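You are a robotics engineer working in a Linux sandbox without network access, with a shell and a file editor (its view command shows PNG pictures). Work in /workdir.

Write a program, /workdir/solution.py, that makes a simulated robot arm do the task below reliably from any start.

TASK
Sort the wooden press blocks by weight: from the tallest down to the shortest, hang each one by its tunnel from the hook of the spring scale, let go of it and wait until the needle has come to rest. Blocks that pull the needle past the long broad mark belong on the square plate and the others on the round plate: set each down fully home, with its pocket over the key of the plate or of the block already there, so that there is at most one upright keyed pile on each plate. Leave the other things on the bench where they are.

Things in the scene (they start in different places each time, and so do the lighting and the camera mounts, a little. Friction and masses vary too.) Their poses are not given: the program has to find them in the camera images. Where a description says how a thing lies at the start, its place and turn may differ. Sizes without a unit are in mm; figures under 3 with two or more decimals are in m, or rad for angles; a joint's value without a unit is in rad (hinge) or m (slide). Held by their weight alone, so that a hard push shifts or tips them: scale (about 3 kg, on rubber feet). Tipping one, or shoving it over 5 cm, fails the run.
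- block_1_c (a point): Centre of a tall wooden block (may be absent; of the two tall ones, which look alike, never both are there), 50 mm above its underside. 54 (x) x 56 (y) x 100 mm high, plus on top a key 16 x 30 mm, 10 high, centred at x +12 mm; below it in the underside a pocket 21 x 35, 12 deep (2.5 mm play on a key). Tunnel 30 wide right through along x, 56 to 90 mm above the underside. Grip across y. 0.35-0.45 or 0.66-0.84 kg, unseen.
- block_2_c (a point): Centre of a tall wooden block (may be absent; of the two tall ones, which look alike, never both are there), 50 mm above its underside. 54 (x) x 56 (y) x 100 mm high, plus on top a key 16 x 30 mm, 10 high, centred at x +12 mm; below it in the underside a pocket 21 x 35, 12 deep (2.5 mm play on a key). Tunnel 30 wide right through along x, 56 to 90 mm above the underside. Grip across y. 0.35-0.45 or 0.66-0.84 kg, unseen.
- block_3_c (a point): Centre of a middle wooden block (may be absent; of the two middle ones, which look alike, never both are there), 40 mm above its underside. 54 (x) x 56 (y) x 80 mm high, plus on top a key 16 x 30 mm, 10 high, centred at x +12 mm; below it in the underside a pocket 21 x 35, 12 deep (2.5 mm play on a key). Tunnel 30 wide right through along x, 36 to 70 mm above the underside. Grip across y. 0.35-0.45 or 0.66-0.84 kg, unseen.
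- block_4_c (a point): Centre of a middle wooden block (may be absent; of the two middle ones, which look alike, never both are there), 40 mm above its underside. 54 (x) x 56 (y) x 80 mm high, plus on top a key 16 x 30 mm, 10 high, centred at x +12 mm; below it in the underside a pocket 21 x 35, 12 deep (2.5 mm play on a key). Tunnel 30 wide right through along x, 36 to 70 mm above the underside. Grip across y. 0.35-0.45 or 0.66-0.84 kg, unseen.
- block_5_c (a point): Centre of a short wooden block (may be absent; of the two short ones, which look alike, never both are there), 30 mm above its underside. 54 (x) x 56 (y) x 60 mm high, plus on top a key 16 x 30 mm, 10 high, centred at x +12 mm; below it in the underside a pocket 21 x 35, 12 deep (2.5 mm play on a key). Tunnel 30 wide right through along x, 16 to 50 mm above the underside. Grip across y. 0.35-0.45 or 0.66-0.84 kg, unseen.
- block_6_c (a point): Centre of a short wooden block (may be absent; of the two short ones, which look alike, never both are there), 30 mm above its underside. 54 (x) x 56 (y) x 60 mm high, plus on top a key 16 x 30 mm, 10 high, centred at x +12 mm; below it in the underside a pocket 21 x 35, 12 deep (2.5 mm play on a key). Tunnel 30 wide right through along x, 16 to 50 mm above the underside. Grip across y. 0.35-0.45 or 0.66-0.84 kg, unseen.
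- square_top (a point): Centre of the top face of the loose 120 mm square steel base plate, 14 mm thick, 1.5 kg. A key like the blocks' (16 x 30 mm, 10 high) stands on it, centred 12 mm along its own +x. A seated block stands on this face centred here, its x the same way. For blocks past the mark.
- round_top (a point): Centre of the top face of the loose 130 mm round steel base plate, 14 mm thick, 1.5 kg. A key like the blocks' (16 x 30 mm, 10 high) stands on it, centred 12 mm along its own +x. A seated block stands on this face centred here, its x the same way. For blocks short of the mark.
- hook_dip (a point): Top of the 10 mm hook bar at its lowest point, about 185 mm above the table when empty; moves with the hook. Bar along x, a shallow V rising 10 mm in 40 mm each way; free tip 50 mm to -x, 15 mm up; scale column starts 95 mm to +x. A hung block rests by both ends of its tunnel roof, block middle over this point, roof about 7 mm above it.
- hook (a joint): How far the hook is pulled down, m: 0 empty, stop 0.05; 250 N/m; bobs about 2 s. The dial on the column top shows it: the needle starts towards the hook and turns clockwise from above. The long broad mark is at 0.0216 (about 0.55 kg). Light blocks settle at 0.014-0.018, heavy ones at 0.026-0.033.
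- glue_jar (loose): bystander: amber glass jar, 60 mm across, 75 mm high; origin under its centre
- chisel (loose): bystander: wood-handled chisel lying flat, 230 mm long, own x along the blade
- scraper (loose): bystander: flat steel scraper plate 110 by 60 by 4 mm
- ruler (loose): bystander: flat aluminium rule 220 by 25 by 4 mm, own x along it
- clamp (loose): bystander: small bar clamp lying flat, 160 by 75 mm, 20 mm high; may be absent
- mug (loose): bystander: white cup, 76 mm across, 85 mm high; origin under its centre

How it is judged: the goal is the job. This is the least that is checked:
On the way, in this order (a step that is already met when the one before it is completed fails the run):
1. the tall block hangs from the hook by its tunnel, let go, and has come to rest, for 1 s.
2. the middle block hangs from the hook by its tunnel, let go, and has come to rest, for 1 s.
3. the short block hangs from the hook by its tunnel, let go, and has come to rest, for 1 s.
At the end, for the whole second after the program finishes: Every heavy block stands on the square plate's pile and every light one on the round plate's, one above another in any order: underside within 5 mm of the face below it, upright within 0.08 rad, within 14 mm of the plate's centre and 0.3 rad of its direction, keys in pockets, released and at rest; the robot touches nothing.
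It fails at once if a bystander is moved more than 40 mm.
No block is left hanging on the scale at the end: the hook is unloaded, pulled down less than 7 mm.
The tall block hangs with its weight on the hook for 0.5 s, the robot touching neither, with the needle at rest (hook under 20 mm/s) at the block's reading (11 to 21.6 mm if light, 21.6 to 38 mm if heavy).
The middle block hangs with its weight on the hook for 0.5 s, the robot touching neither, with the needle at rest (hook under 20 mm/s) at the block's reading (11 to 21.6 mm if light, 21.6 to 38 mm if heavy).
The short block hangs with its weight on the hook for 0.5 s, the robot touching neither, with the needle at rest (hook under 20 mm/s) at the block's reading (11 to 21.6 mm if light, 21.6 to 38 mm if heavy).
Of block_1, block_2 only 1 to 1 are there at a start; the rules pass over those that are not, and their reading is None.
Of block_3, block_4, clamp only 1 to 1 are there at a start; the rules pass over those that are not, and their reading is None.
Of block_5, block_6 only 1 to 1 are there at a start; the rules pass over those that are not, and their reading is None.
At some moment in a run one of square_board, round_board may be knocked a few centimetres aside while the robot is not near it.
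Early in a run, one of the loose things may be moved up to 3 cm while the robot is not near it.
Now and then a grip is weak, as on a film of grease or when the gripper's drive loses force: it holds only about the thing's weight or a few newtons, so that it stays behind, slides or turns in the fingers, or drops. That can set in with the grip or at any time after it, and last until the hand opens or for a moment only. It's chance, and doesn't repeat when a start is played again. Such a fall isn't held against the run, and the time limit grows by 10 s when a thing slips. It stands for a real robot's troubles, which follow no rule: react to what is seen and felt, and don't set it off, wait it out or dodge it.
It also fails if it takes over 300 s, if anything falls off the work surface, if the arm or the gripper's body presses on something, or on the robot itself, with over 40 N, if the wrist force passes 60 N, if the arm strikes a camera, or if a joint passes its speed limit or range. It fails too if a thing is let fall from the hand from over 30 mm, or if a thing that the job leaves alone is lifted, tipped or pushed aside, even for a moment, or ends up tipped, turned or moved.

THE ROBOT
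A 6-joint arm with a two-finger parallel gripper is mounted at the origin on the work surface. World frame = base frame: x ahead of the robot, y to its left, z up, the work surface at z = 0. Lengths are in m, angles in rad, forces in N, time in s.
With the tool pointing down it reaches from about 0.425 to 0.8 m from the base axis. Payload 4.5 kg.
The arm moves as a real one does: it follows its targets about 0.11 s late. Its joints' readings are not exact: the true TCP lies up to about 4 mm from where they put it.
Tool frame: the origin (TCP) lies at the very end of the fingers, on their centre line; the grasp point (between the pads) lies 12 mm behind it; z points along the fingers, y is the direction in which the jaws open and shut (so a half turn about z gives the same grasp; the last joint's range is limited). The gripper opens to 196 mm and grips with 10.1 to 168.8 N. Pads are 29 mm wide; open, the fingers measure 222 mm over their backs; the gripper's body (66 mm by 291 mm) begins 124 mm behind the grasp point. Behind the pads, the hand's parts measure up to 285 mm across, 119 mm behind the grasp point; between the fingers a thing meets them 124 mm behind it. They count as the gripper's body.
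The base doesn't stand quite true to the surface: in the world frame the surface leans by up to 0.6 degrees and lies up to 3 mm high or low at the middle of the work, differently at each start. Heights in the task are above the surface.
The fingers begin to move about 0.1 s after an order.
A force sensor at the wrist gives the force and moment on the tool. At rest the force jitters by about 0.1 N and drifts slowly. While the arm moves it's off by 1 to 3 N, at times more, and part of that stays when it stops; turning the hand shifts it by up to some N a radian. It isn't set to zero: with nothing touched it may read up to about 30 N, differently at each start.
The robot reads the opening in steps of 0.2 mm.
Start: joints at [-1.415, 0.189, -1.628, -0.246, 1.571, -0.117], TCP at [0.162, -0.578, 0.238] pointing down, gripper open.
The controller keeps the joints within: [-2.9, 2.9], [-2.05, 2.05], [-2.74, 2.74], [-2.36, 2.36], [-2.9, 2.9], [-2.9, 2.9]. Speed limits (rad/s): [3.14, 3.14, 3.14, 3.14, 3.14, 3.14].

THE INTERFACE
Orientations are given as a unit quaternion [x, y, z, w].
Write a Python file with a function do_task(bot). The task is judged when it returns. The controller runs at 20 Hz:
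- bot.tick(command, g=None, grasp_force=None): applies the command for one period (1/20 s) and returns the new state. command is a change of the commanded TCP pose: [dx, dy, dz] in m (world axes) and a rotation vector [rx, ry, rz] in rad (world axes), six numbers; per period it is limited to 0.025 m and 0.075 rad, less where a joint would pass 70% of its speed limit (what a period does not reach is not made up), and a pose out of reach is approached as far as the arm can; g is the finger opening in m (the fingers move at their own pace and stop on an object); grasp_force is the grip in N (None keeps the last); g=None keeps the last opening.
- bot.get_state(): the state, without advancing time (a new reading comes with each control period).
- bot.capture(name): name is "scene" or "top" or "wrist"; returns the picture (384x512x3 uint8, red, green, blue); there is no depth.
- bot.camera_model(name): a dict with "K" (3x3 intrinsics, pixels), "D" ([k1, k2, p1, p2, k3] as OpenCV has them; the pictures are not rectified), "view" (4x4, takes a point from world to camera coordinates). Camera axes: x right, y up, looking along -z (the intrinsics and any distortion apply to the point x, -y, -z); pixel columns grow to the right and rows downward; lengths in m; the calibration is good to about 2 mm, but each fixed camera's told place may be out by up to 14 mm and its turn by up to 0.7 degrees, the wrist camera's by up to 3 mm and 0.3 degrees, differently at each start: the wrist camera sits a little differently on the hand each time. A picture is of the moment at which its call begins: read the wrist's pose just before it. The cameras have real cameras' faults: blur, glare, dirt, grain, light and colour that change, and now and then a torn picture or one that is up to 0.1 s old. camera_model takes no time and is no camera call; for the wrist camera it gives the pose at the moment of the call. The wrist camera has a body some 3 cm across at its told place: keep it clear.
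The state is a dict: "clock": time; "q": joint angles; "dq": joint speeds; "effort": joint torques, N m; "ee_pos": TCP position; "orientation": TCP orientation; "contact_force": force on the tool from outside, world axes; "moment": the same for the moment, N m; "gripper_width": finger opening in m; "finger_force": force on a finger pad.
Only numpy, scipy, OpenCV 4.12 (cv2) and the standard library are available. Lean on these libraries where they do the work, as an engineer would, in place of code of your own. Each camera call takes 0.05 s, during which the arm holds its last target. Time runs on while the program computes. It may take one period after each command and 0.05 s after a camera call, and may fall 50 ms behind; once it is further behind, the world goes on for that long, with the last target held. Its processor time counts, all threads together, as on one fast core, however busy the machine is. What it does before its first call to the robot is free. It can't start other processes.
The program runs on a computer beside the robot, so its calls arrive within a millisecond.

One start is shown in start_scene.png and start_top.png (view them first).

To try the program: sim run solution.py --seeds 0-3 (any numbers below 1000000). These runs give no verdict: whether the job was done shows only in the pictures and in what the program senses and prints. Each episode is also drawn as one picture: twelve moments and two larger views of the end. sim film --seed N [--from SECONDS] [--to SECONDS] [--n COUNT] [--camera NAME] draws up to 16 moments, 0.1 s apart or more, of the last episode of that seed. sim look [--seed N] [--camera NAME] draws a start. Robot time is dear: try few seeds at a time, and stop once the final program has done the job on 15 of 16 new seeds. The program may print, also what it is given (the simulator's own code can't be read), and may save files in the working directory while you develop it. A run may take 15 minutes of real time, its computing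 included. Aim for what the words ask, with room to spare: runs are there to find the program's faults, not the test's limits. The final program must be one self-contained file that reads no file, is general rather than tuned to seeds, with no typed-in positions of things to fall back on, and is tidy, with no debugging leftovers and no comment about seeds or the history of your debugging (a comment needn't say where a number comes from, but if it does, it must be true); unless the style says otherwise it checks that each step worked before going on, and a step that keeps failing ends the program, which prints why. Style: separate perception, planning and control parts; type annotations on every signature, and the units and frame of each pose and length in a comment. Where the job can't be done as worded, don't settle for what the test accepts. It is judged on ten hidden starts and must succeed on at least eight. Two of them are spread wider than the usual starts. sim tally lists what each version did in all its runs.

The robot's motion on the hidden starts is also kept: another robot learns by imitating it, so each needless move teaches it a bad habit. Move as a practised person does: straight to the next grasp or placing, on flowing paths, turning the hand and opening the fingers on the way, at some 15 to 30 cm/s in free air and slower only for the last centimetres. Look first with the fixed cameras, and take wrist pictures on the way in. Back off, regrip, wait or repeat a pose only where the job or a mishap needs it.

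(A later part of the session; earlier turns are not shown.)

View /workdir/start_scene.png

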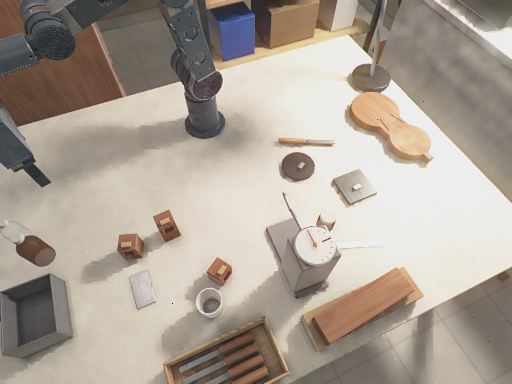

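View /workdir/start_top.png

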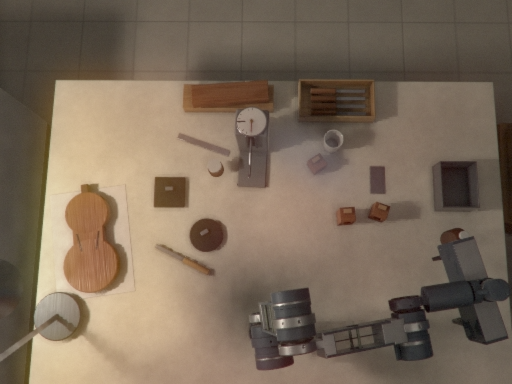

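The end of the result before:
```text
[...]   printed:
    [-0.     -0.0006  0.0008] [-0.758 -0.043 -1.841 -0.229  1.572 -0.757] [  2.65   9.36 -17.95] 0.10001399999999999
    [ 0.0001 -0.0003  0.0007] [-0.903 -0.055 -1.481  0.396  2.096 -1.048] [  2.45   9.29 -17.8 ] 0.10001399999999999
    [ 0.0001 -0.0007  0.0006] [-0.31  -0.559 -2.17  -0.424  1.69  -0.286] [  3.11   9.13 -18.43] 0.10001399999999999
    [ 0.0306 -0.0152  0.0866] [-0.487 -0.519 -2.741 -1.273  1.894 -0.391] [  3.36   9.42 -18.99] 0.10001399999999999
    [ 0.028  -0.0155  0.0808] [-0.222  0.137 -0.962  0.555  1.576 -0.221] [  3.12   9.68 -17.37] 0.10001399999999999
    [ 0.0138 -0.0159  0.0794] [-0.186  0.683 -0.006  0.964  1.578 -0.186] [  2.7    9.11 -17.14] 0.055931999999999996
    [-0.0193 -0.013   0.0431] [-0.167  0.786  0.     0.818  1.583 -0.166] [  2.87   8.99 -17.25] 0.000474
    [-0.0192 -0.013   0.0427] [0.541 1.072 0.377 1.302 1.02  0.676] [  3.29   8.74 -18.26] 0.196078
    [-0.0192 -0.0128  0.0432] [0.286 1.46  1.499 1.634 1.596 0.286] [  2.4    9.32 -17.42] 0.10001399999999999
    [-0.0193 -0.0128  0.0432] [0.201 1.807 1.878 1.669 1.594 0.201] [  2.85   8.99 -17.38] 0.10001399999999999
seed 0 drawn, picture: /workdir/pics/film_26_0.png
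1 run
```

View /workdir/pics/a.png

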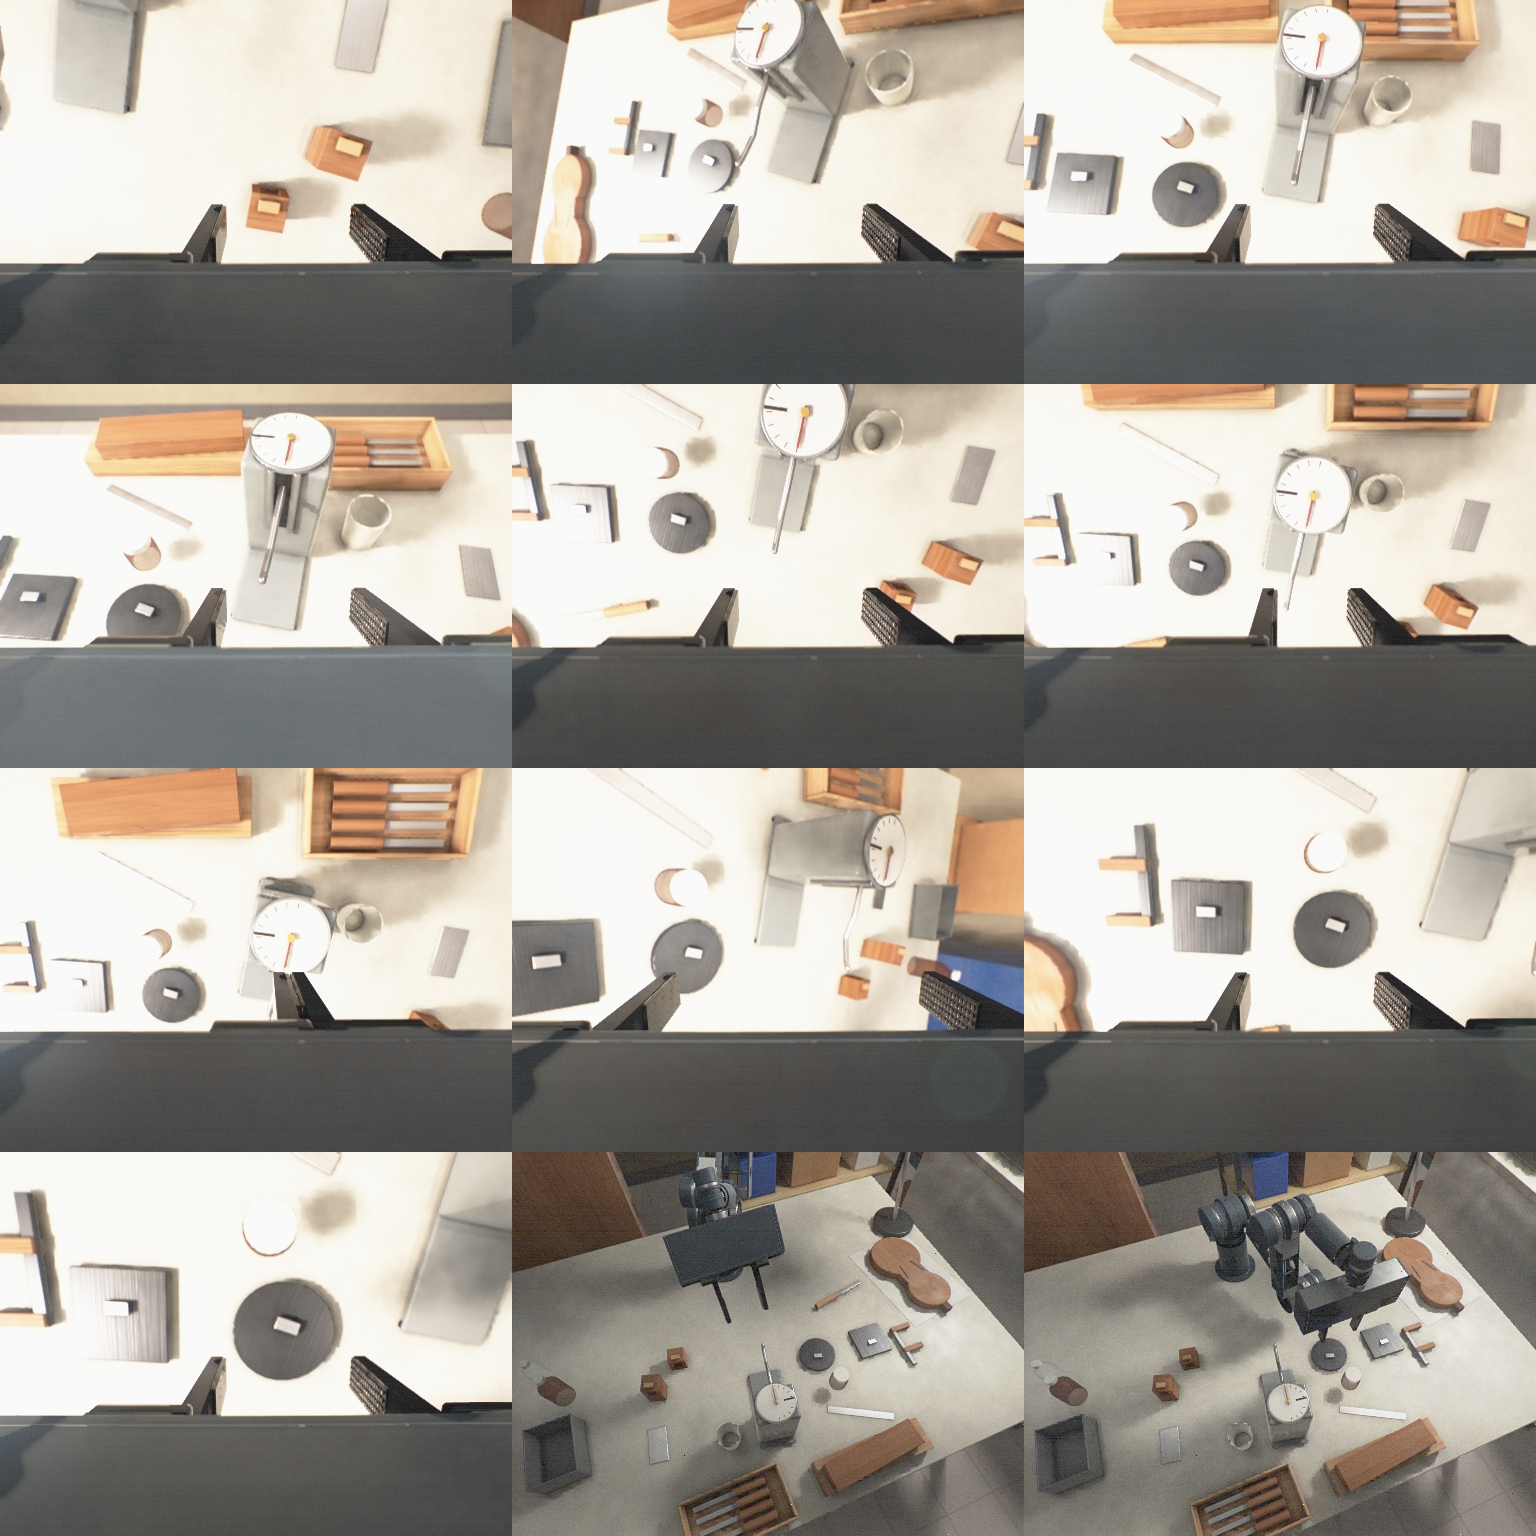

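```bash
cd /workdir; cat > dev/fitkin.py <<'E'
import pickle,numpy as np
from scipy.spatial.transform import Rotation as R
from scipy.optimize import least_squares
np.set_printoptions(precision=5,suppress=True,linewidth=150)
log,sh=pickle.load(open('data/p1.pkl','rb'))
q=np.array([l[1]['q'] for l in log]);p=np.array([l[1]['ee_pos'] for l in log]);o=R.from_quat([l[1]['orientation'] for l in log])
import itertools
best=[]
E=np.vstack([np.eye(3),-np.eye(3)])
for a5,a6 in itertools.product(E,E):
  for s3,s4 in itertools.product([1,-1],[1,-1]):
    ax=[E[2],E[1],s3*E[1],s4*E[1],a5,a6]
    r=R.identity(len(q))
    for i in range(6): r=r*R.from_rotvec(q[:,i:i+1]*ax[i])
    m=r.inv()*o; best.append(((m*m.mean().inv()).magnitude().max(),ax,m.mean().as_matrix()))
e,ax,M=min(best,key=lambda b:b[0]);print(e,ax,M)
r=R.identity(len(q));A=[r.as_matrix()]
for i in range(6): r=r*R.from_rotvec(q[:,i:i+1]*ax[i]);A.append(r.as_matrix())
A=np.concatenate(A,2).reshape(-1,21);x=np.linalg.lstsq(A,p.ravel(),rcond=1e-8)[0];print(x.reshape(7,3),abs(A@x-p.ravel()).max())
for n,s,m,im in sh[2:8:2]:
    T=np.eye(4);T[:3,:3]=R.from_quat(s['orientation']).as_matrix();T[:3,3]=s['ee_pos'];print(np.linalg.inv(m['view']@T))
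for l in log[:50]: print(l[1]['clock'],l[0],l[1]['ee_pos'],l[1]['contact_force'],l[1]['gripper_width'])
E
python3 dev/fitkin.py
python3 -c "
import pickle,cv2,numpy as np
log,sh=pickle.load(open('data/p1.pkl','rb'))
ims=[s[3][...,::-1] for s in sh if s[0]=='wrist']
c=[(1,180,0),(3,180,20),(7,220,10),(5,190,40)]
o=[cv2.resize(ims[i][y:y+230,x:x+200],None,fx=4,fy=4,interpolation=cv2.INTER_CUBIC) for i,x,y in c]
cv2.imwrite('pics/a.png',np.vstack([np.hstack(o[:2]),np.hstack(o[2:])]))"
```

View /workdir/pics/a.png

View /workdir/pics/film_26_0.png

```text
7.850462293418876e-16 [array([0., 0., 1.]), array([0., 1., 0.]), array([-0., -1., -0.]), array([0., 1., 0.]), array([0., 0., 1.]), array([-0., -1., -0.])] [[ 0. -1.  0.]
 [ 0.  0. -1.]
 [ 1.  0.  0.]]
[[ 0.       0.       0.13221]
 [ 0.       0.01752  0.13221]
 [-0.       0.01751  0.37394]
 [-0.       0.01752  0.31058]
 [-0.       0.01751  0.11224]
 [-0.      -0.15879  0.11224]
 [-0.      -0.15879 -0.     ]] 6.938893903907228e-15
[[ 0.0002   0.97499  0.22223  0.08048]
 [ 1.      -0.00031  0.00045 -0.02453]
 [ 0.00051  0.22223 -0.97499 -0.24576]
 [ 0.       0.       0.       1.     ]]
[[ 0.00019  0.97499  0.22224  0.08048]
 [ 1.      -0.00029  0.00044 -0.02451]
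 [ 0.00049  0.22224 -0.97499 -0.24576]
 [ 0.       0.       0.       1.     ]]
[[ 0.00023  0.97501  0.22216  0.08049]
 [ 1.      -0.00032  0.00037 -0.02453]
 [ 0.00044  0.22216 -0.97501 -0.24581]
 [ 0.       0.       0.       1.     ]]
0.15 [ 0.16215 -0.57679  0.23777] [ 0.16163 -0.57737  0.23772] [  5.45576  10.40539 -17.45018] 0.19655199999999998
0.2 [ 0.16378 -0.57504  0.23784] [ 0.16172 -0.57726  0.23768] [  4.36418   9.86248 -17.31727] 0.19655199999999998
0.25 [ 0.16642 -0.57221  0.23797] [ 0.16246 -0.57631  0.23755] [  4.68941   9.51734 -17.76834] 0.191654
0.3 [ 0.17    -0.56836  0.23814] [ 0.16417 -0.5744   0.23758] [  3.80714   9.29145 -17.12744] 0.182806
0.35 [ 0.17448 -0.56356  0.23835] [ 0.16685 -0.57158  0.2378 ] [  4.22854  11.22683 -16.50172] 0.172378
0.4 [ 0.17978 -0.55787  0.2386 ] [ 0.1705  -0.56778  0.23817] [  3.03014   9.295   -16.5853 ] 0.161634
0.45 [ 0.18584 -0.55136  0.23889] [ 0.17513 -0.56303  0.23857] [  4.78473   9.68224 -16.42186] 0.15057399999999999
0.5 [ 0.19261 -0.54409  0.23921] [ 0.1805  -0.55735  0.23899] [  4.20592   9.74112 -16.72054] 0.139514
0.55 [ 0.20003 -0.53614  0.23956] [ 0.18662 -0.55089  0.23937] [  4.12137  10.52035 -19.44939] 0.12845399999999998
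0.6 [ 0.20802 -0.52755  0.23994] [ 0.19341 -0.54363  0.23972] [  2.86066   9.53436 -17.59092] 0.117394
0.65 [ 0.21653 -0.51841  0.24035] [ 0.2008  -0.53574  0.2401 ] [  3.59674  11.85326 -17.37606] 0.10696599999999999
0.7 [ 0.22551 -0.50878  0.24077] [ 0.20879 -0.5272   0.24047] [  2.67638   9.70594 -17.38539] 0.10238399999999999
0.75 [ 0.23488 -0.49872  0.24122] [ 0.21729 -0.51811  0.24091] [  1.06414   8.15628 -16.36507] 0.10080399999999999
0.8 [ 0.24459 -0.4883   0.24168] [ 0.22624 -0.50857  0.24141] [  3.12734  10.40457 -18.99645] 0.10032999999999999
0.85 [ 0.25457 -0.47758  0.24215] [ 0.2356  -0.49861  0.24187] [  4.48975   8.00764 -17.25303] 0.100172
0.9 [ 0.26477 -0.46664  0.24264] [ 0.24534 -0.4884   0.24246] [  2.7662    8.79252 -18.29812] 0.10001399999999999
0.95 [ 0.27512 -0.45553  0.24313] [ 0.25538 -0.47794  0.24312] [  2.94813   8.53023 -18.88941] 0.10001399999999999
1.0 [ 0.28556 -0.44432  0.24362] [ 0.26558 -0.46712  0.24367] [  4.34758  10.53438 -18.79472] 0.10001399999999999
1.05 [ 0.29603 -0.43307  0.24412] [ 0.27587 -0.45608  0.24418] [  3.93687  10.72063 -16.77205] 0.10001399999999999
1.1 [ 0.30648 -0.42186  0.24461] [ 0.28628 -0.4449   0.24466] [  4.07999  10.07343 -18.08888] 0.10001399999999999
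1.15 [ 0.31683 -0.41075  0.24511] [ 0.29669 -0.43371  0.24516] [  4.92467  10.37522 -17.52628] 0.10001399999999999
1.2 [ 0.32703 -0.3998   0.24559] [ 0.30711 -0.42253  0.24565] [  5.45722  11.96222 -18.19976] 0.10001399999999999
1.25 [ 0.33701 -0.38909  0.24606] [ 0.31739 -0.41146  0.24612] [  3.12754  10.41263 -17.28899] 0.10001399999999999
1.3 [ 0.34672 -0.37867  0.24652] [ 0.32753 -0.40059  0.24665] [  1.24651   9.8621  -18.03503] 0.10001399999999999
1.35 [ 0.35609 -0.36861  0.24697] [ 0.33746 -0.38993  0.24713] [  2.57147  12.19497 -20.37903] 0.10001399999999999
1.4 [ 0.36506 -0.35897  0.24739] [ 0.34708 -0.37954  0.24754] [  3.62867  12.7711  -18.39048] 0.10001399999999999
1.45 [ 0.37358 -0.34983  0.2478 ] [ 0.3564  -0.36951  0.248  ] [  3.48569   8.12874 -17.72415] 0.10001399999999999
1.5 [ 0.38157 -0.34125  0.24818] [ 0.36532 -0.35989  0.24841] [  4.43603  11.9755  -17.54243] 0.10001399999999999
1.55 [ 0.38898 -0.3333   0.24853] [ 0.3737  -0.35069  0.24867] [  3.35418  11.45006 -16.57122] 0.10001399999999999
1.6 [ 0.39575 -0.32603  0.24885] [ 0.38141 -0.34185  0.24859] [  3.90109  11.61993 -17.39003] 0.10001399999999999
1.65 [ 0.40182 -0.31952  0.24914] [ 0.38859 -0.33373  0.2489 ] [  4.12366  11.31155 -16.43144] 0.10001399999999999
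1.7 [ 0.40712 -0.31383  0.24939] [ 0.3953  -0.32653  0.24965] [  3.49133  10.40785 -17.46871] 0.10001399999999999
1.75 [ 0.41159 -0.30902  0.2496 ] [ 0.40136 -0.32012  0.25024] [  3.47702  11.41536 -17.77673] 0.10001399999999999
1.8 [ 0.41518 -0.30518  0.24977] [ 0.40659 -0.31445  0.25056] [  2.64207  11.01165 -17.83352] 0.10001399999999999
1.85 [ 0.41782 -0.30234  0.2499 ] [ 0.41097 -0.3097   0.25076] [  4.5112    9.81138 -18.04943] 0.10001399999999999
1.9 [ 0.41944 -0.3006   0.24997] [ 0.41454 -0.30595  0.2509 ] [  4.40371   9.94547 -17.50561] 0.10001399999999999
1.95 [ 0.42 -0.3   0.25] [ 0.41712 -0.30322  0.25091] [  5.13612  10.43333 -18.05225] 0.10001399999999999
2.0 [ 0.42 -0.3   0.25] [ 0.41873 -0.30156  0.25092] [  3.8192   10.15806 -17.53875] 0.10001399999999999
2.05 [ 0.42 -0.3   0.25] [ 0.41948 -0.30083  0.25088] [  3.87063   9.94899 -17.73012] 0.10001399999999999
2.1 [ 0.42 -0.3   0.25] [ 0.41979 -0.30054  0.25085] [  2.82325   9.49366 -17.68359] 0.10001399999999999
2.15 [ 0.42 -0.3   0.25] [ 0.41991 -0.30049  0.25083] [  2.68318   9.52437 -18.12606] 0.10001399999999999
2.2 [ 0.42 -0.3   0.25] [ 0.4199  -0.30051  0.25078] [  2.59534   9.32999 -17.99069] 0.10001399999999999
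2.25 [ 0.42 -0.3   0.25] [ 0.41993 -0.30053  0.25081] [  2.66494   9.41854 -17.9716 ] 0.10001399999999999
2.3 [ 0.42 -0.3   0.25] [ 0.41994 -0.30056  0.25077] [  2.61226   9.4842  -17.93804] 0.10001399999999999
2.35 [ 0.42 -0.3   0.25] [ 0.41995 -0.30056  0.25077] [  2.65299   9.3649  -17.94822] 0.10001399999999999
2.5 [ 0.42034 -0.29888  0.25124] [ 0.41999 -0.30047  0.25077] [  2.25905   8.88837 -18.26386] 0.10001399999999999
2.55 [ 0.42129 -0.2957   0.25473] [ 0.42027 -0.29966  0.25096] [  3.1396    9.18699 -18.45968] 0.10001399999999999
2.6 [ 0.42277 -0.29077  0.26015] [ 0.42079 -0.2975   0.25212] [  2.94006   8.25558 -20.01818] 0.10001399999999999
2.65 [ 0.42469 -0.28437  0.26719] [ 0.42176 -0.29399  0.25533] [  3.63264   8.95393 -19.26688] 0.10001399999999999
2.7 [ 0.42696 -0.27681  0.27551] [ 0.42329 -0.28912  0.26057] [  2.86643  10.14501 -20.327  ] 0.10001399999999999
```

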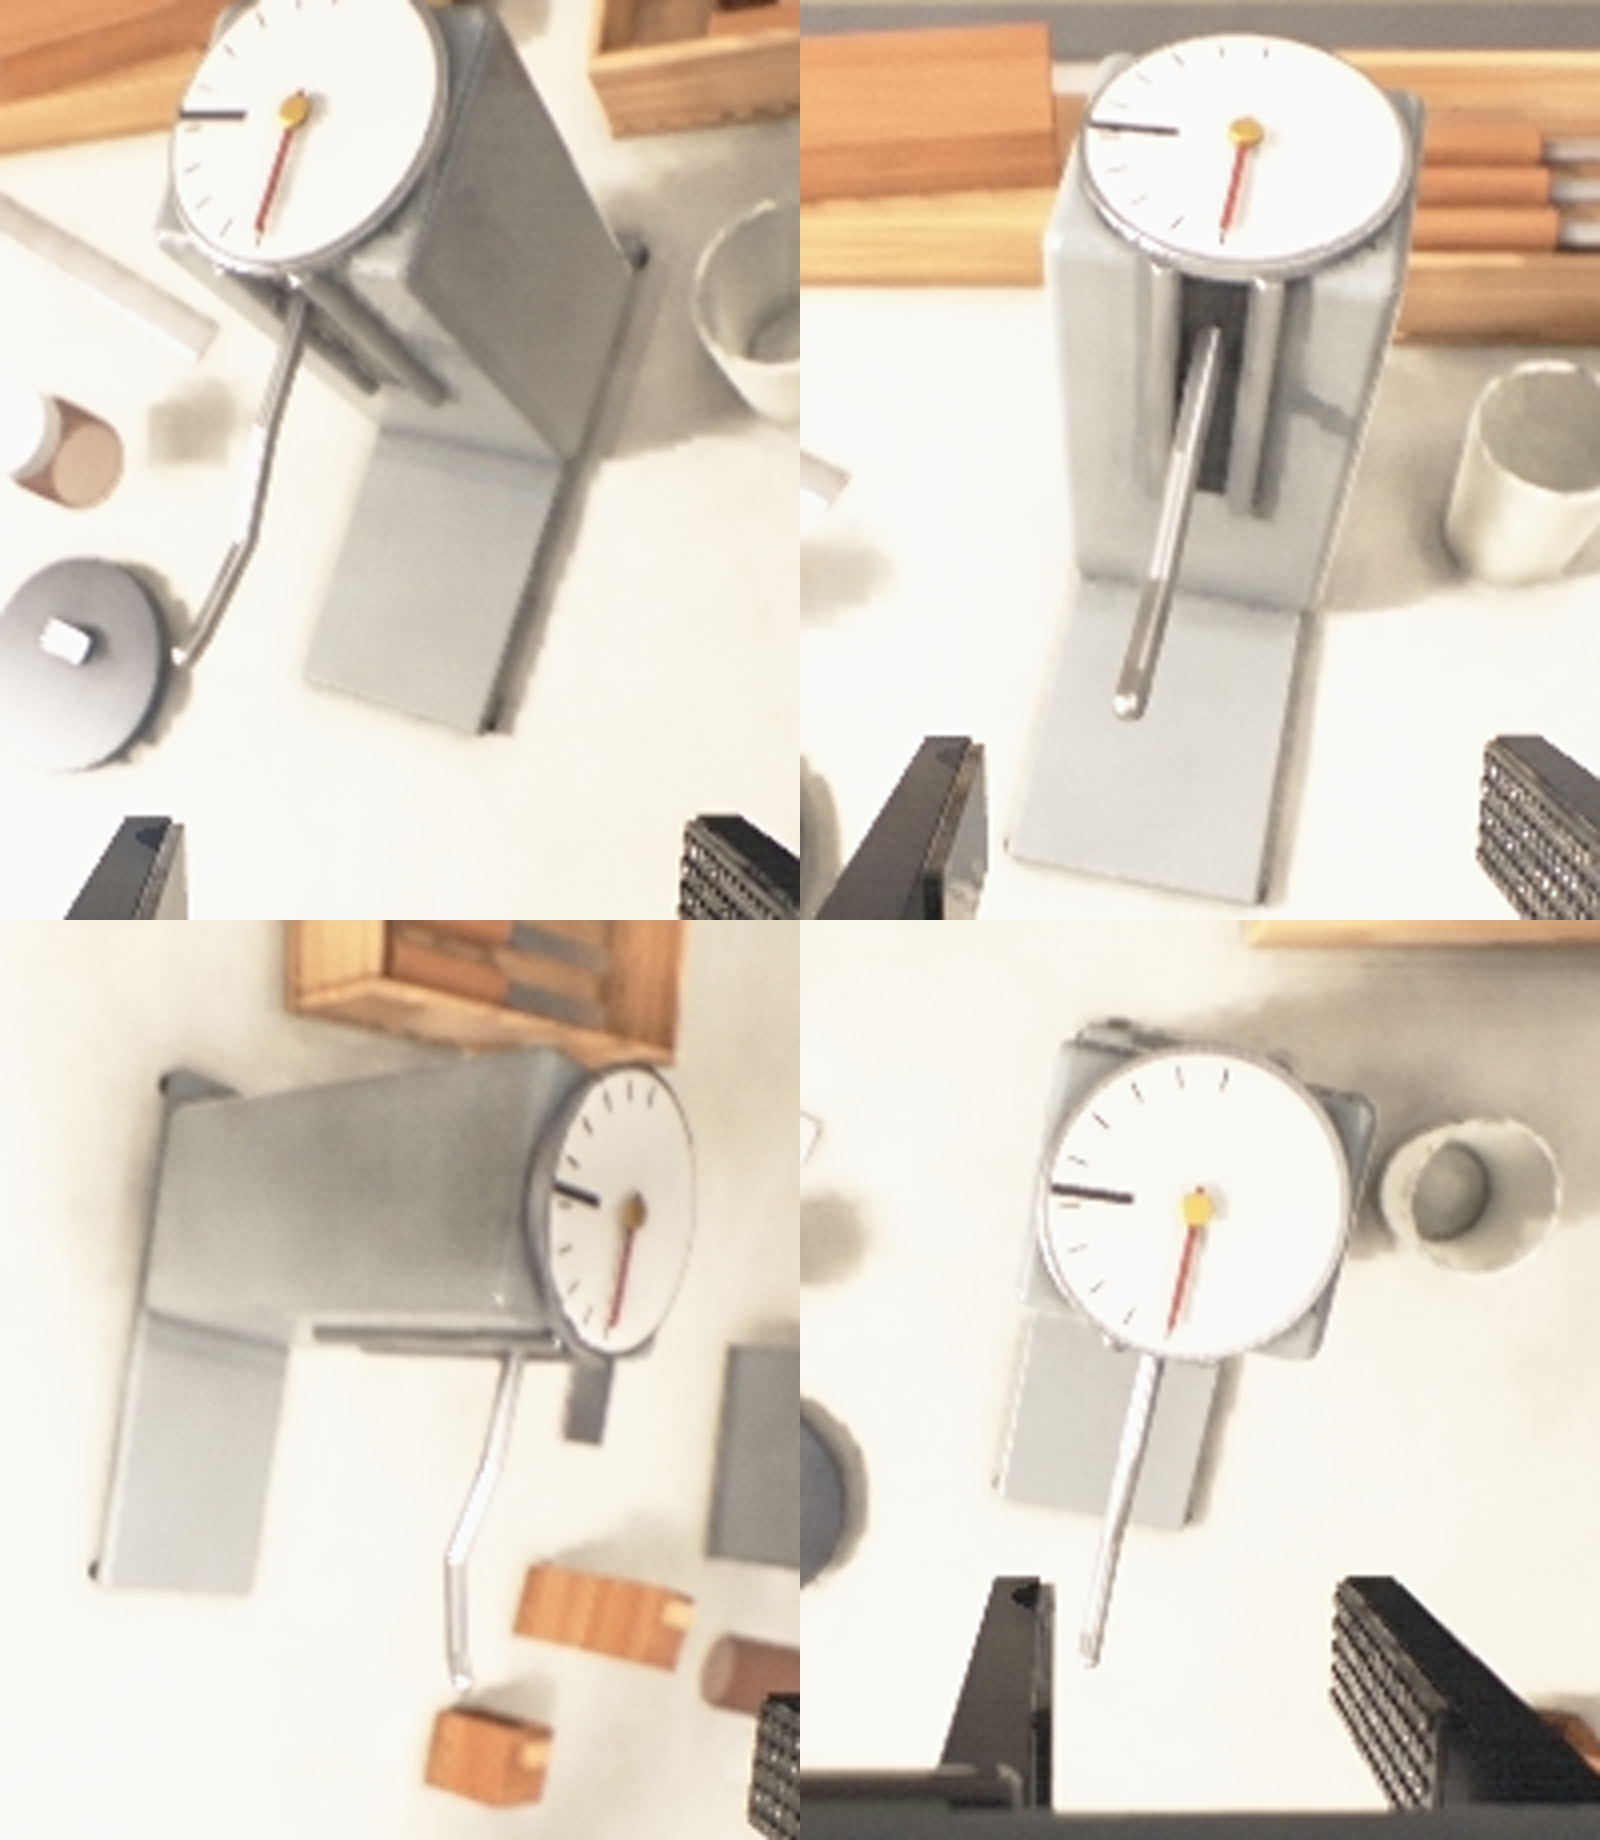

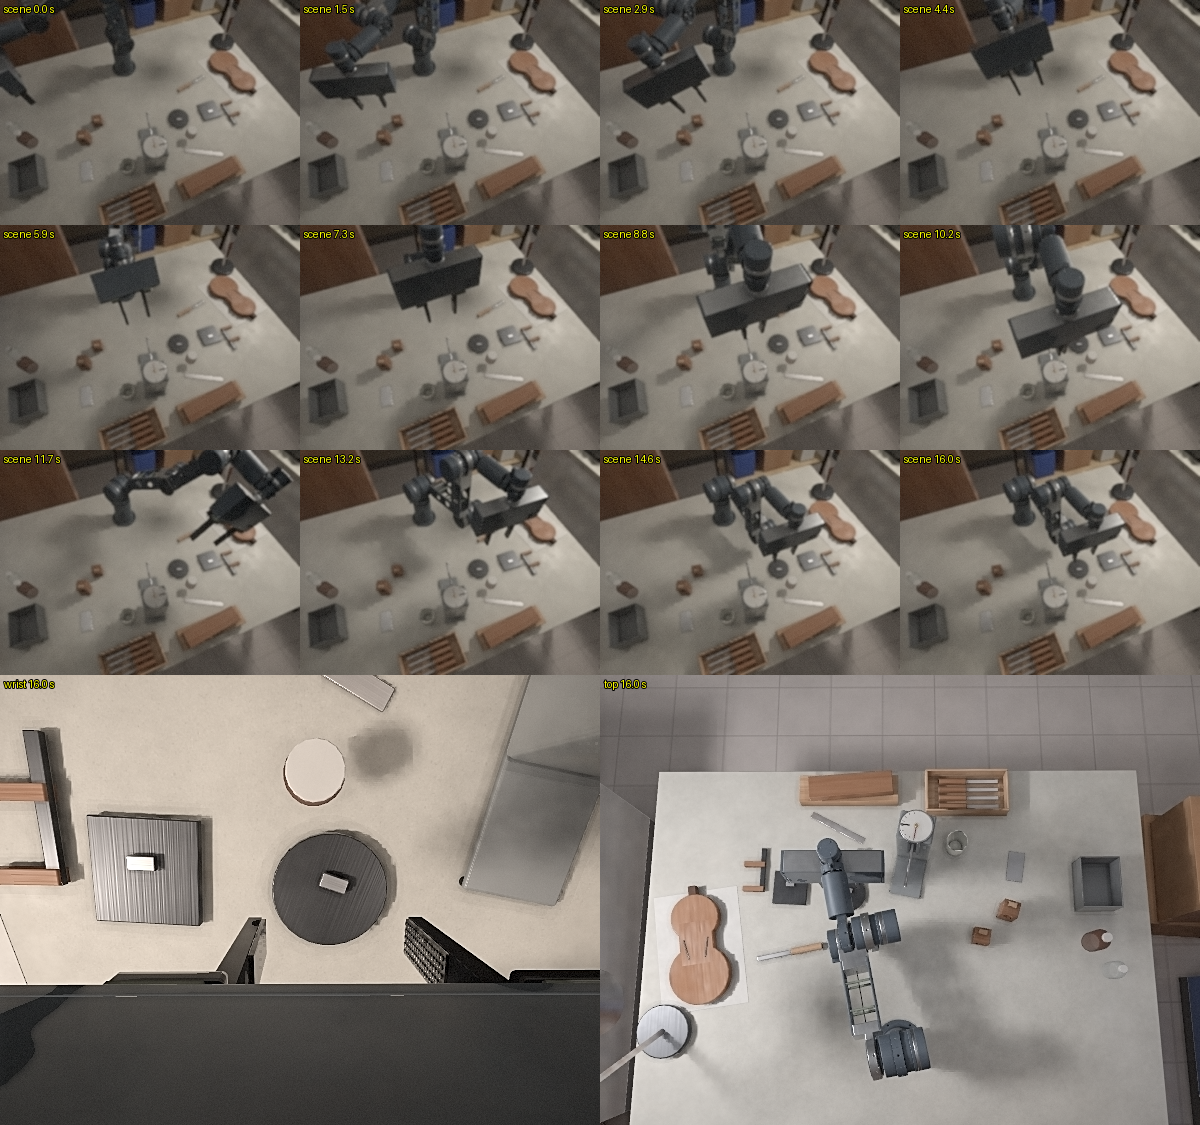

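```bash
cd /workdir; cat > dev/tri.py <<'E'
import pickle,numpy as np,cv2
from scipy.spatial.transform import Rotation as R
np.set_printoptions(precision=4,suppress=True,linewidth=150)
log,sh=pickle.load(open('data/p1.pkl','rb'))
W=[s for s in sh if s[0]=='wrist']
off={1:(180,0),3:(180,20),7:(220,10),5:(190,40)}
P={'hub':{1:(293,108),3:(446,131),7:(633,291),5:(397,287)},'tip':{1:(180,657),3:(327,705),7:(461,760),5:(290,735)},
'dip':{1:(245,545),3:(358,582),7:(455,640)},'FL':{1:(303,683),3:(207,857),7:(103,666),5:(200,575)},'FR':{1:(480,733),3:(457,903),7:(250,673),5:(385,607)},
'cFR':{1:(563,462),3:(503,615),7:(290,428)},'cFL':{1:(378,428),3:(283,580),7:(148,390)},'mark':{1:(245,116),3:(378,131),7:(598,281),5:(333,279)},'marko':{1:(181,115),3:(288,125),7:(555,266),5:(252,269)},
'ntip':{1:(259,235),3:(424,232),7:(612,405),5:(371,408)},'tFR':{1:(408,272),3:(600,272),5:(515,438)},'tBR':{1:(490,5),3:(622,95),5:(578,180)},'tFL':{1:(157,235),3:(245,235),7:(515,390)}}
def ray(i,p):
    m=W[i][2];u=np.array(off[i])+(np.array(p)+.5)/4-.5
    x=cv2.undistortPoints(u.reshape(1,1,2),m['K'],m['D']).ravel();T=np.linalg.inv(m['view']);d=T[:3,:3]@[x[0],-x[1],-1];return T[:3,3],d/np.linalg.norm(d)
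X={}
for k,v in P.items():
    rs=[ray(i,p) for i,p in v.items()];A=[np.eye(3)-np.outer(d,d) for o,d in rs]
    X[k]=np.linalg.solve(sum(A),sum(a@o for a,(o,d) in zip(A,rs)));print(k,X[k],[round(np.linalg.norm(a@(X[k]-o))*1e3,1) for a,(o,d) in zip(A,rs)])
for k,i,p in [('BL',7,(172,150)),('cBL',7,(172,185)),('BR',1,(640,238))]:
    o,d=ray(i,p);X[k]=o+d*(X['FL'][2]-o[2])/d[2]
d=X['hub']-X['tip'];yaw=np.arctan2(d[1],d[0]);print(yaw)
for k in X: print(k,R.from_euler('z',-yaw).apply(X[k]-X['dip']*[1,1,0]))
ims=[]
for i in range(8):
    d=pickle.load(open(f'data/p0_{i}.pkl','rb'));m,im=d['wrist'];s=d['s']
    T=np.eye(4);T[:3,:3]=R.from_quat(s['orientation']).as_matrix();T[:3,3]=s['ee_pos'];V=m['view']@T;C=np.linalg.inv(V);print(C[:3,3],C[:3,2],m['K'][0])
    z=cv2.resize(im[0][150:280,:,::-1],None,fx=3,fy=3,interpolation=cv2.INTER_CUBIC)
    for x in(-.0145,.0145):
      for y in (-.111,-.0983,.0983,.111):
        for zz in (0,-.05):
          c=(V@[x,y,zz,1])[:3]*[1,-1,-1];u=cv2.projectPoints(c[None],np.zeros(3),np.zeros(3),m['K'],m['D'])[0].ravel()
          cv2.circle(z,(int((u[0]+.5)*3),int((u[1]-150+.5)*3)),2,(0,0,255),-1)
    ims.append(z)
cv2.imwrite('pics/a.png',np.vstack(ims[:4]))
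ims=[]
for i in (0,1,5,17,21,23):
    d=pickle.load(open(f'data/p0_{i}.pkl','rb'))
    ims.append(np.hstack([cv2.resize(d[n][1][0][y:y+130,x:x+190,::-1],None,fx=4,fy=4,interpolation=cv2.INTER_CUBIC) for n,x,y in (('scene',110,180),('top',250,120))]))
cv2.imwrite('pics/b.png',np.vstack(ims[2:]))
E
python3 dev/tri.py
```

View /workdir/pics/a.png

View /workdir/pics/b.png

```text
hub [ 0.7049 -0.0618  0.2373] [np.float64(1.1), np.float64(0.2), np.float64(1.1), np.float64(0.9)]
tip [ 0.5118 -0.0236  0.198 ] [np.float64(2.6), np.float64(0.2), np.float64(0.8), np.float64(1.9)]
dip [ 0.5608 -0.0335  0.1831] [np.float64(2.2), np.float64(1.3), np.float64(1.0)]
FL [0.5278 0.0275 0.0077] [np.float64(2.4), np.float64(1.3), np.float64(1.3), np.float64(0.8)]
FR [ 0.5094 -0.0781  0.0081] [np.float64(1.4), np.float64(0.4), np.float64(0.6), np.float64(0.9)]
cFR [ 0.6467 -0.1032  0.0117] [np.float64(1.0), np.float64(1.6), np.float64(0.9)]
cFL [0.6659 0.0001 0.0124] [np.float64(1.7), np.float64(1.3), np.float64(1.5)]
mark [ 0.7074 -0.0394  0.2349] [np.float64(1.5), np.float64(0.3), np.float64(1.3), np.float64(0.4)]
marko [ 0.7111 -0.0101  0.2349] [np.float64(0.8), np.float64(0.9), np.float64(1.3), np.float64(0.9)]
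ntip [ 0.6607 -0.0539  0.2358] [np.float64(1.9), np.float64(0.5), np.float64(1.9), np.float64(0.5)]
tFR [ 0.6476 -0.1094  0.2281] [np.float64(3.0), np.float64(2.4), np.float64(0.9)]
tBR [ 0.7406 -0.1264  0.2239] [np.float64(1.4), np.float64(0.6), np.float64(1.4)]
tFL [0.6681 0.0011 0.2274] [np.float64(2.5), np.float64(3.0), np.float64(1.8)]
-0.19496294744045622
hub [0.1469 0.0002 0.2373]
tip [-0.05    0.0002  0.198 ]
dip [0.     0.     0.1831]
FL [-0.0442  0.0534  0.0077]
FR [-0.0418 -0.0538  0.0081]
cFR [ 0.0978 -0.0517  0.0117]
cFL [0.0966 0.0533 0.0124]
mark [0.1449 0.0225 0.2349]
marko [0.1429 0.0521 0.2349]
ntip [ 0.102  -0.0007  0.2358]
tFR [ 0.0998 -0.0577  0.2281]
tBR [ 0.1944 -0.0564  0.2239]
tFL [0.0985 0.0547 0.2274]
BL [0.2149 0.0571 0.0077]
cBL [0.199  0.0539 0.0077]
BR [ 0.2148 -0.0509  0.0077]
[ 0.0805 -0.0245 -0.2457] [ 0.2223  0.0004 -0.975 ] [314.888   0.    256.436]
[ 0.0805 -0.0245 -0.2458] [ 0.2221  0.0004 -0.975 ] [314.888   0.    256.436]
[ 0.0805 -0.0245 -0.2458] [ 0.2222  0.0004 -0.975 ] [314.888   0.    256.436]
[ 0.0805 -0.0245 -0.2458] [ 0.2222  0.0003 -0.975 ] [314.888   0.    256.436]
[ 0.0805 -0.0245 -0.2458] [ 0.2221  0.0004 -0.975 ] [314.888   0.    256.436]
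[ 0.0805 -0.0245 -0.2458] [ 0.2223  0.0004 -0.975 ] [314.888   0.    256.436]
[ 0.0805 -0.0246 -0.2458] [ 0.2222  0.0004 -0.975 ] [314.888   0.    256.436]
[ 0.0805 -0.0245 -0.2458] [ 0.2222  0.0004 -0.975 ] [314.888   0.    256.436]
```

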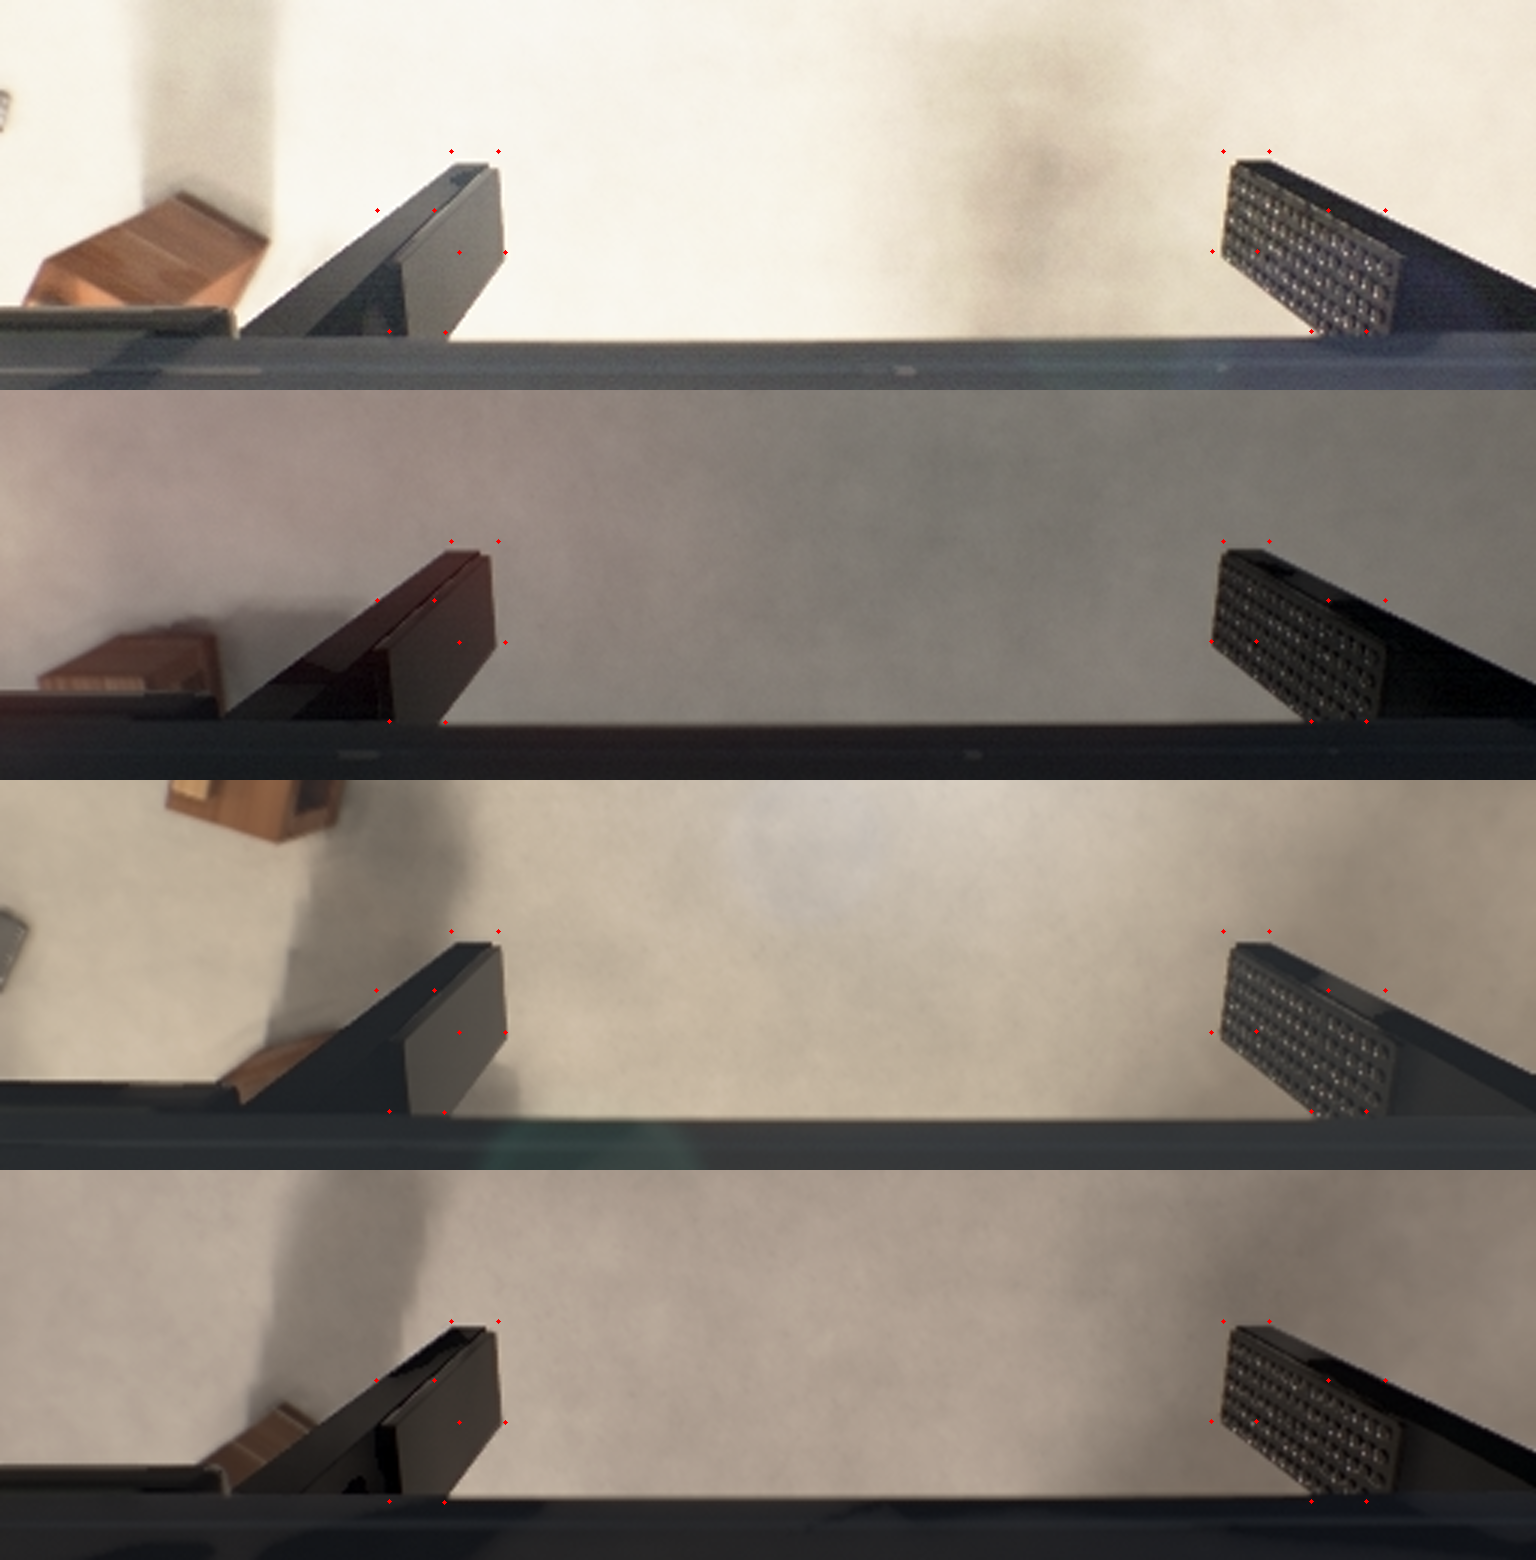

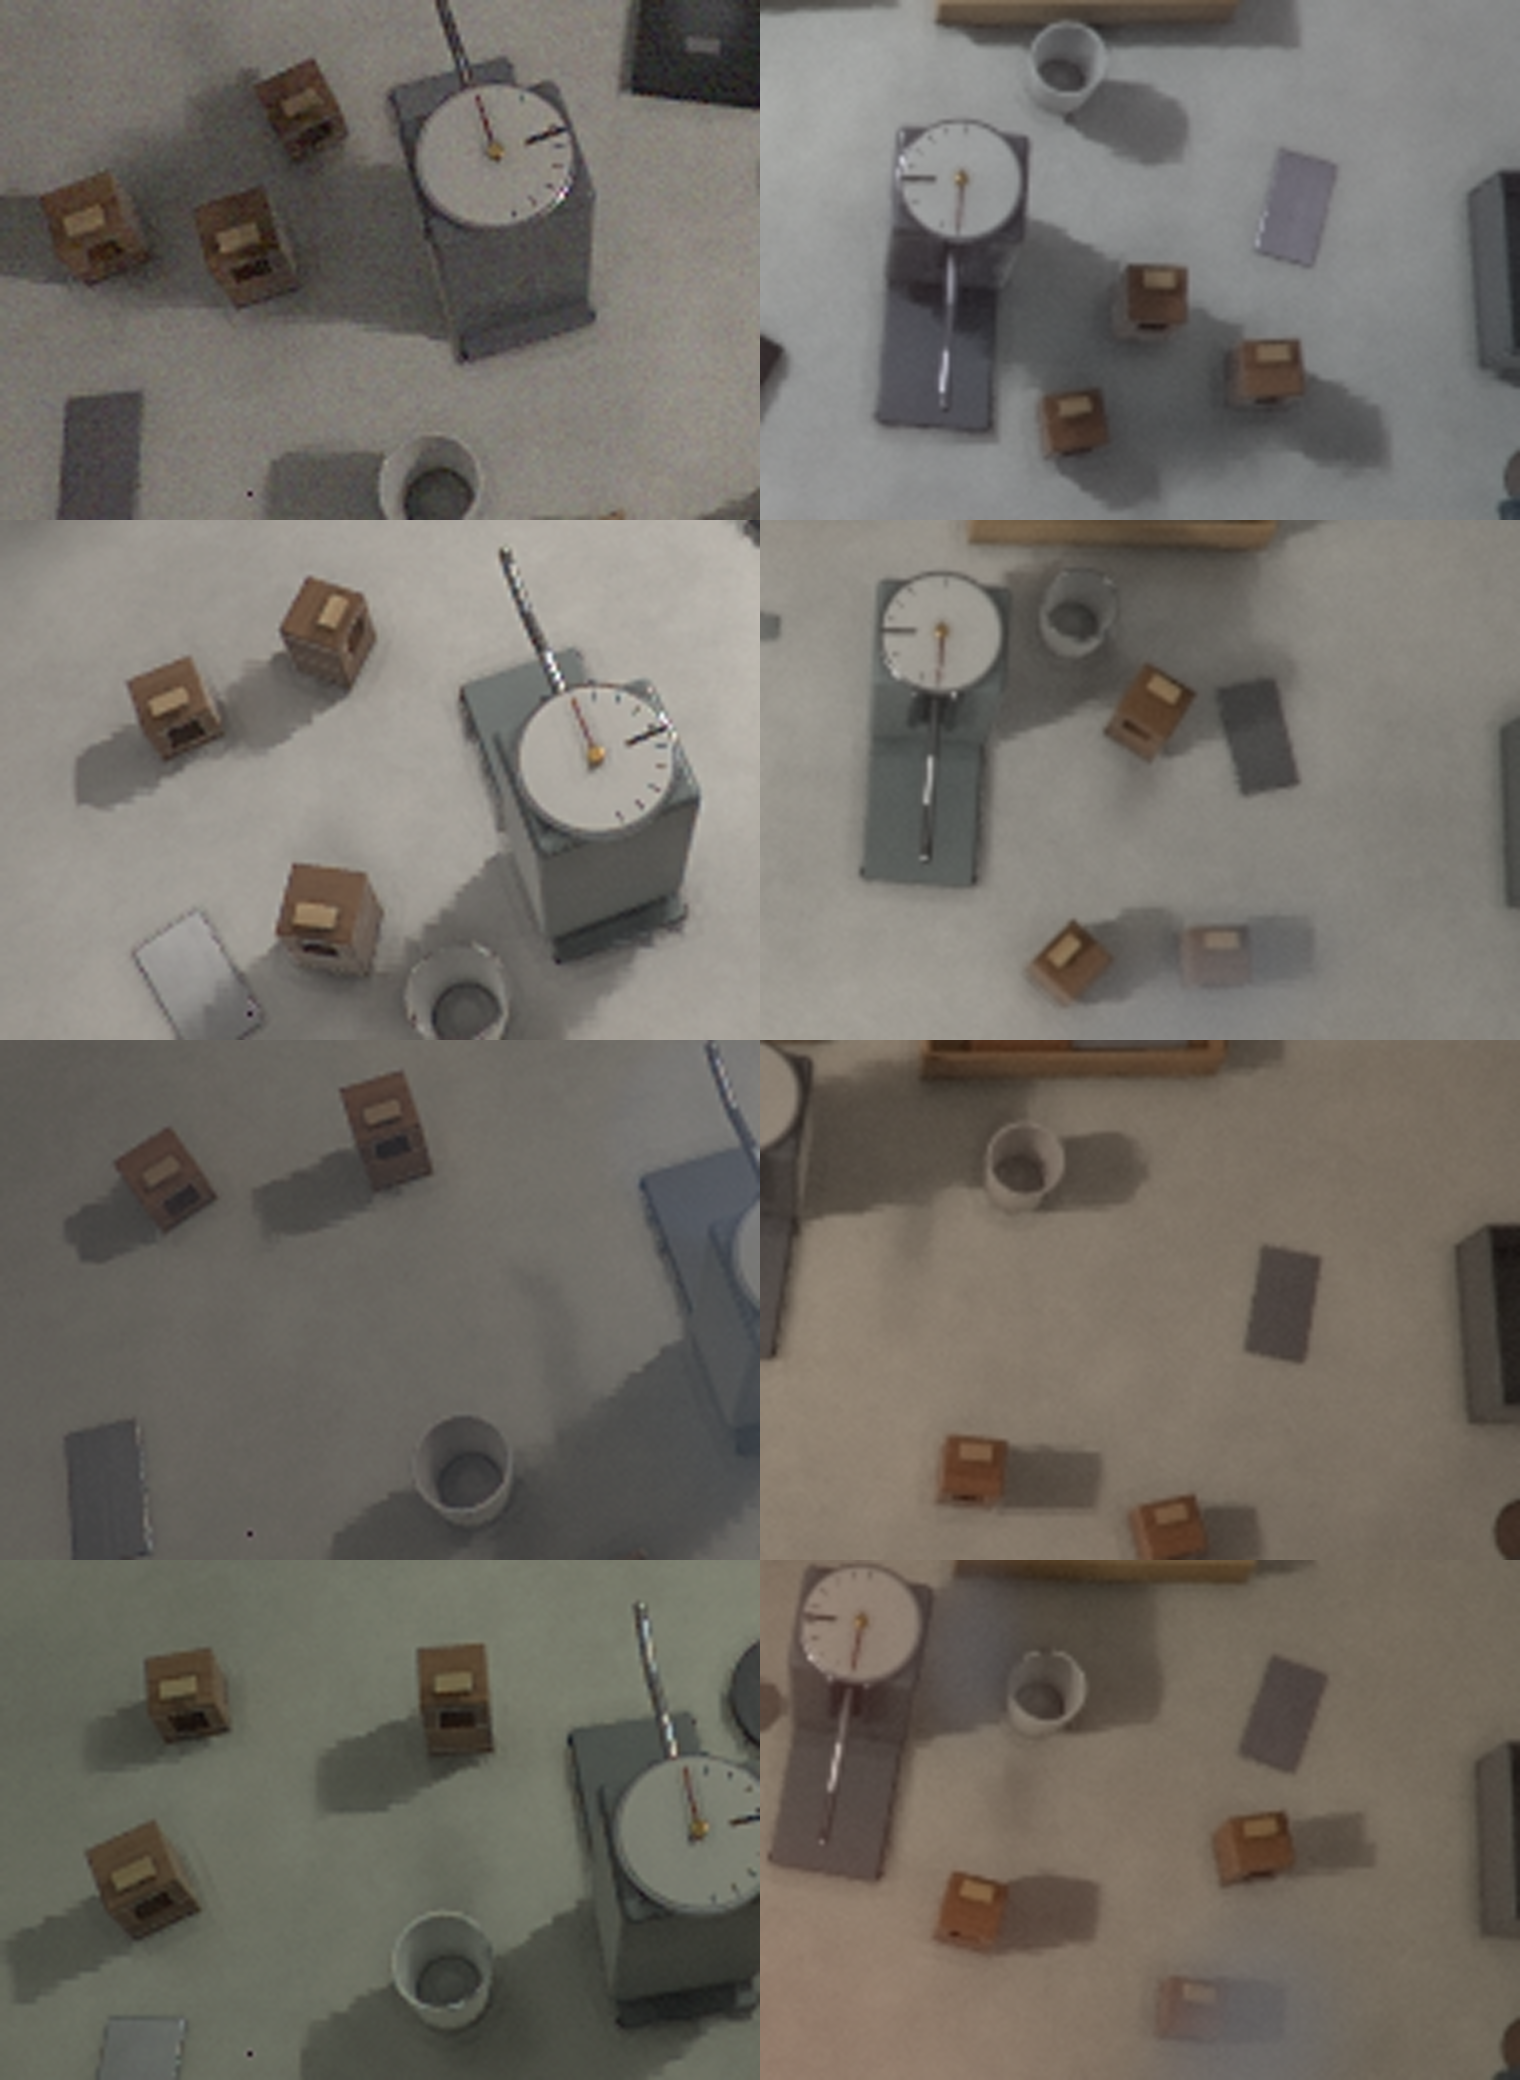

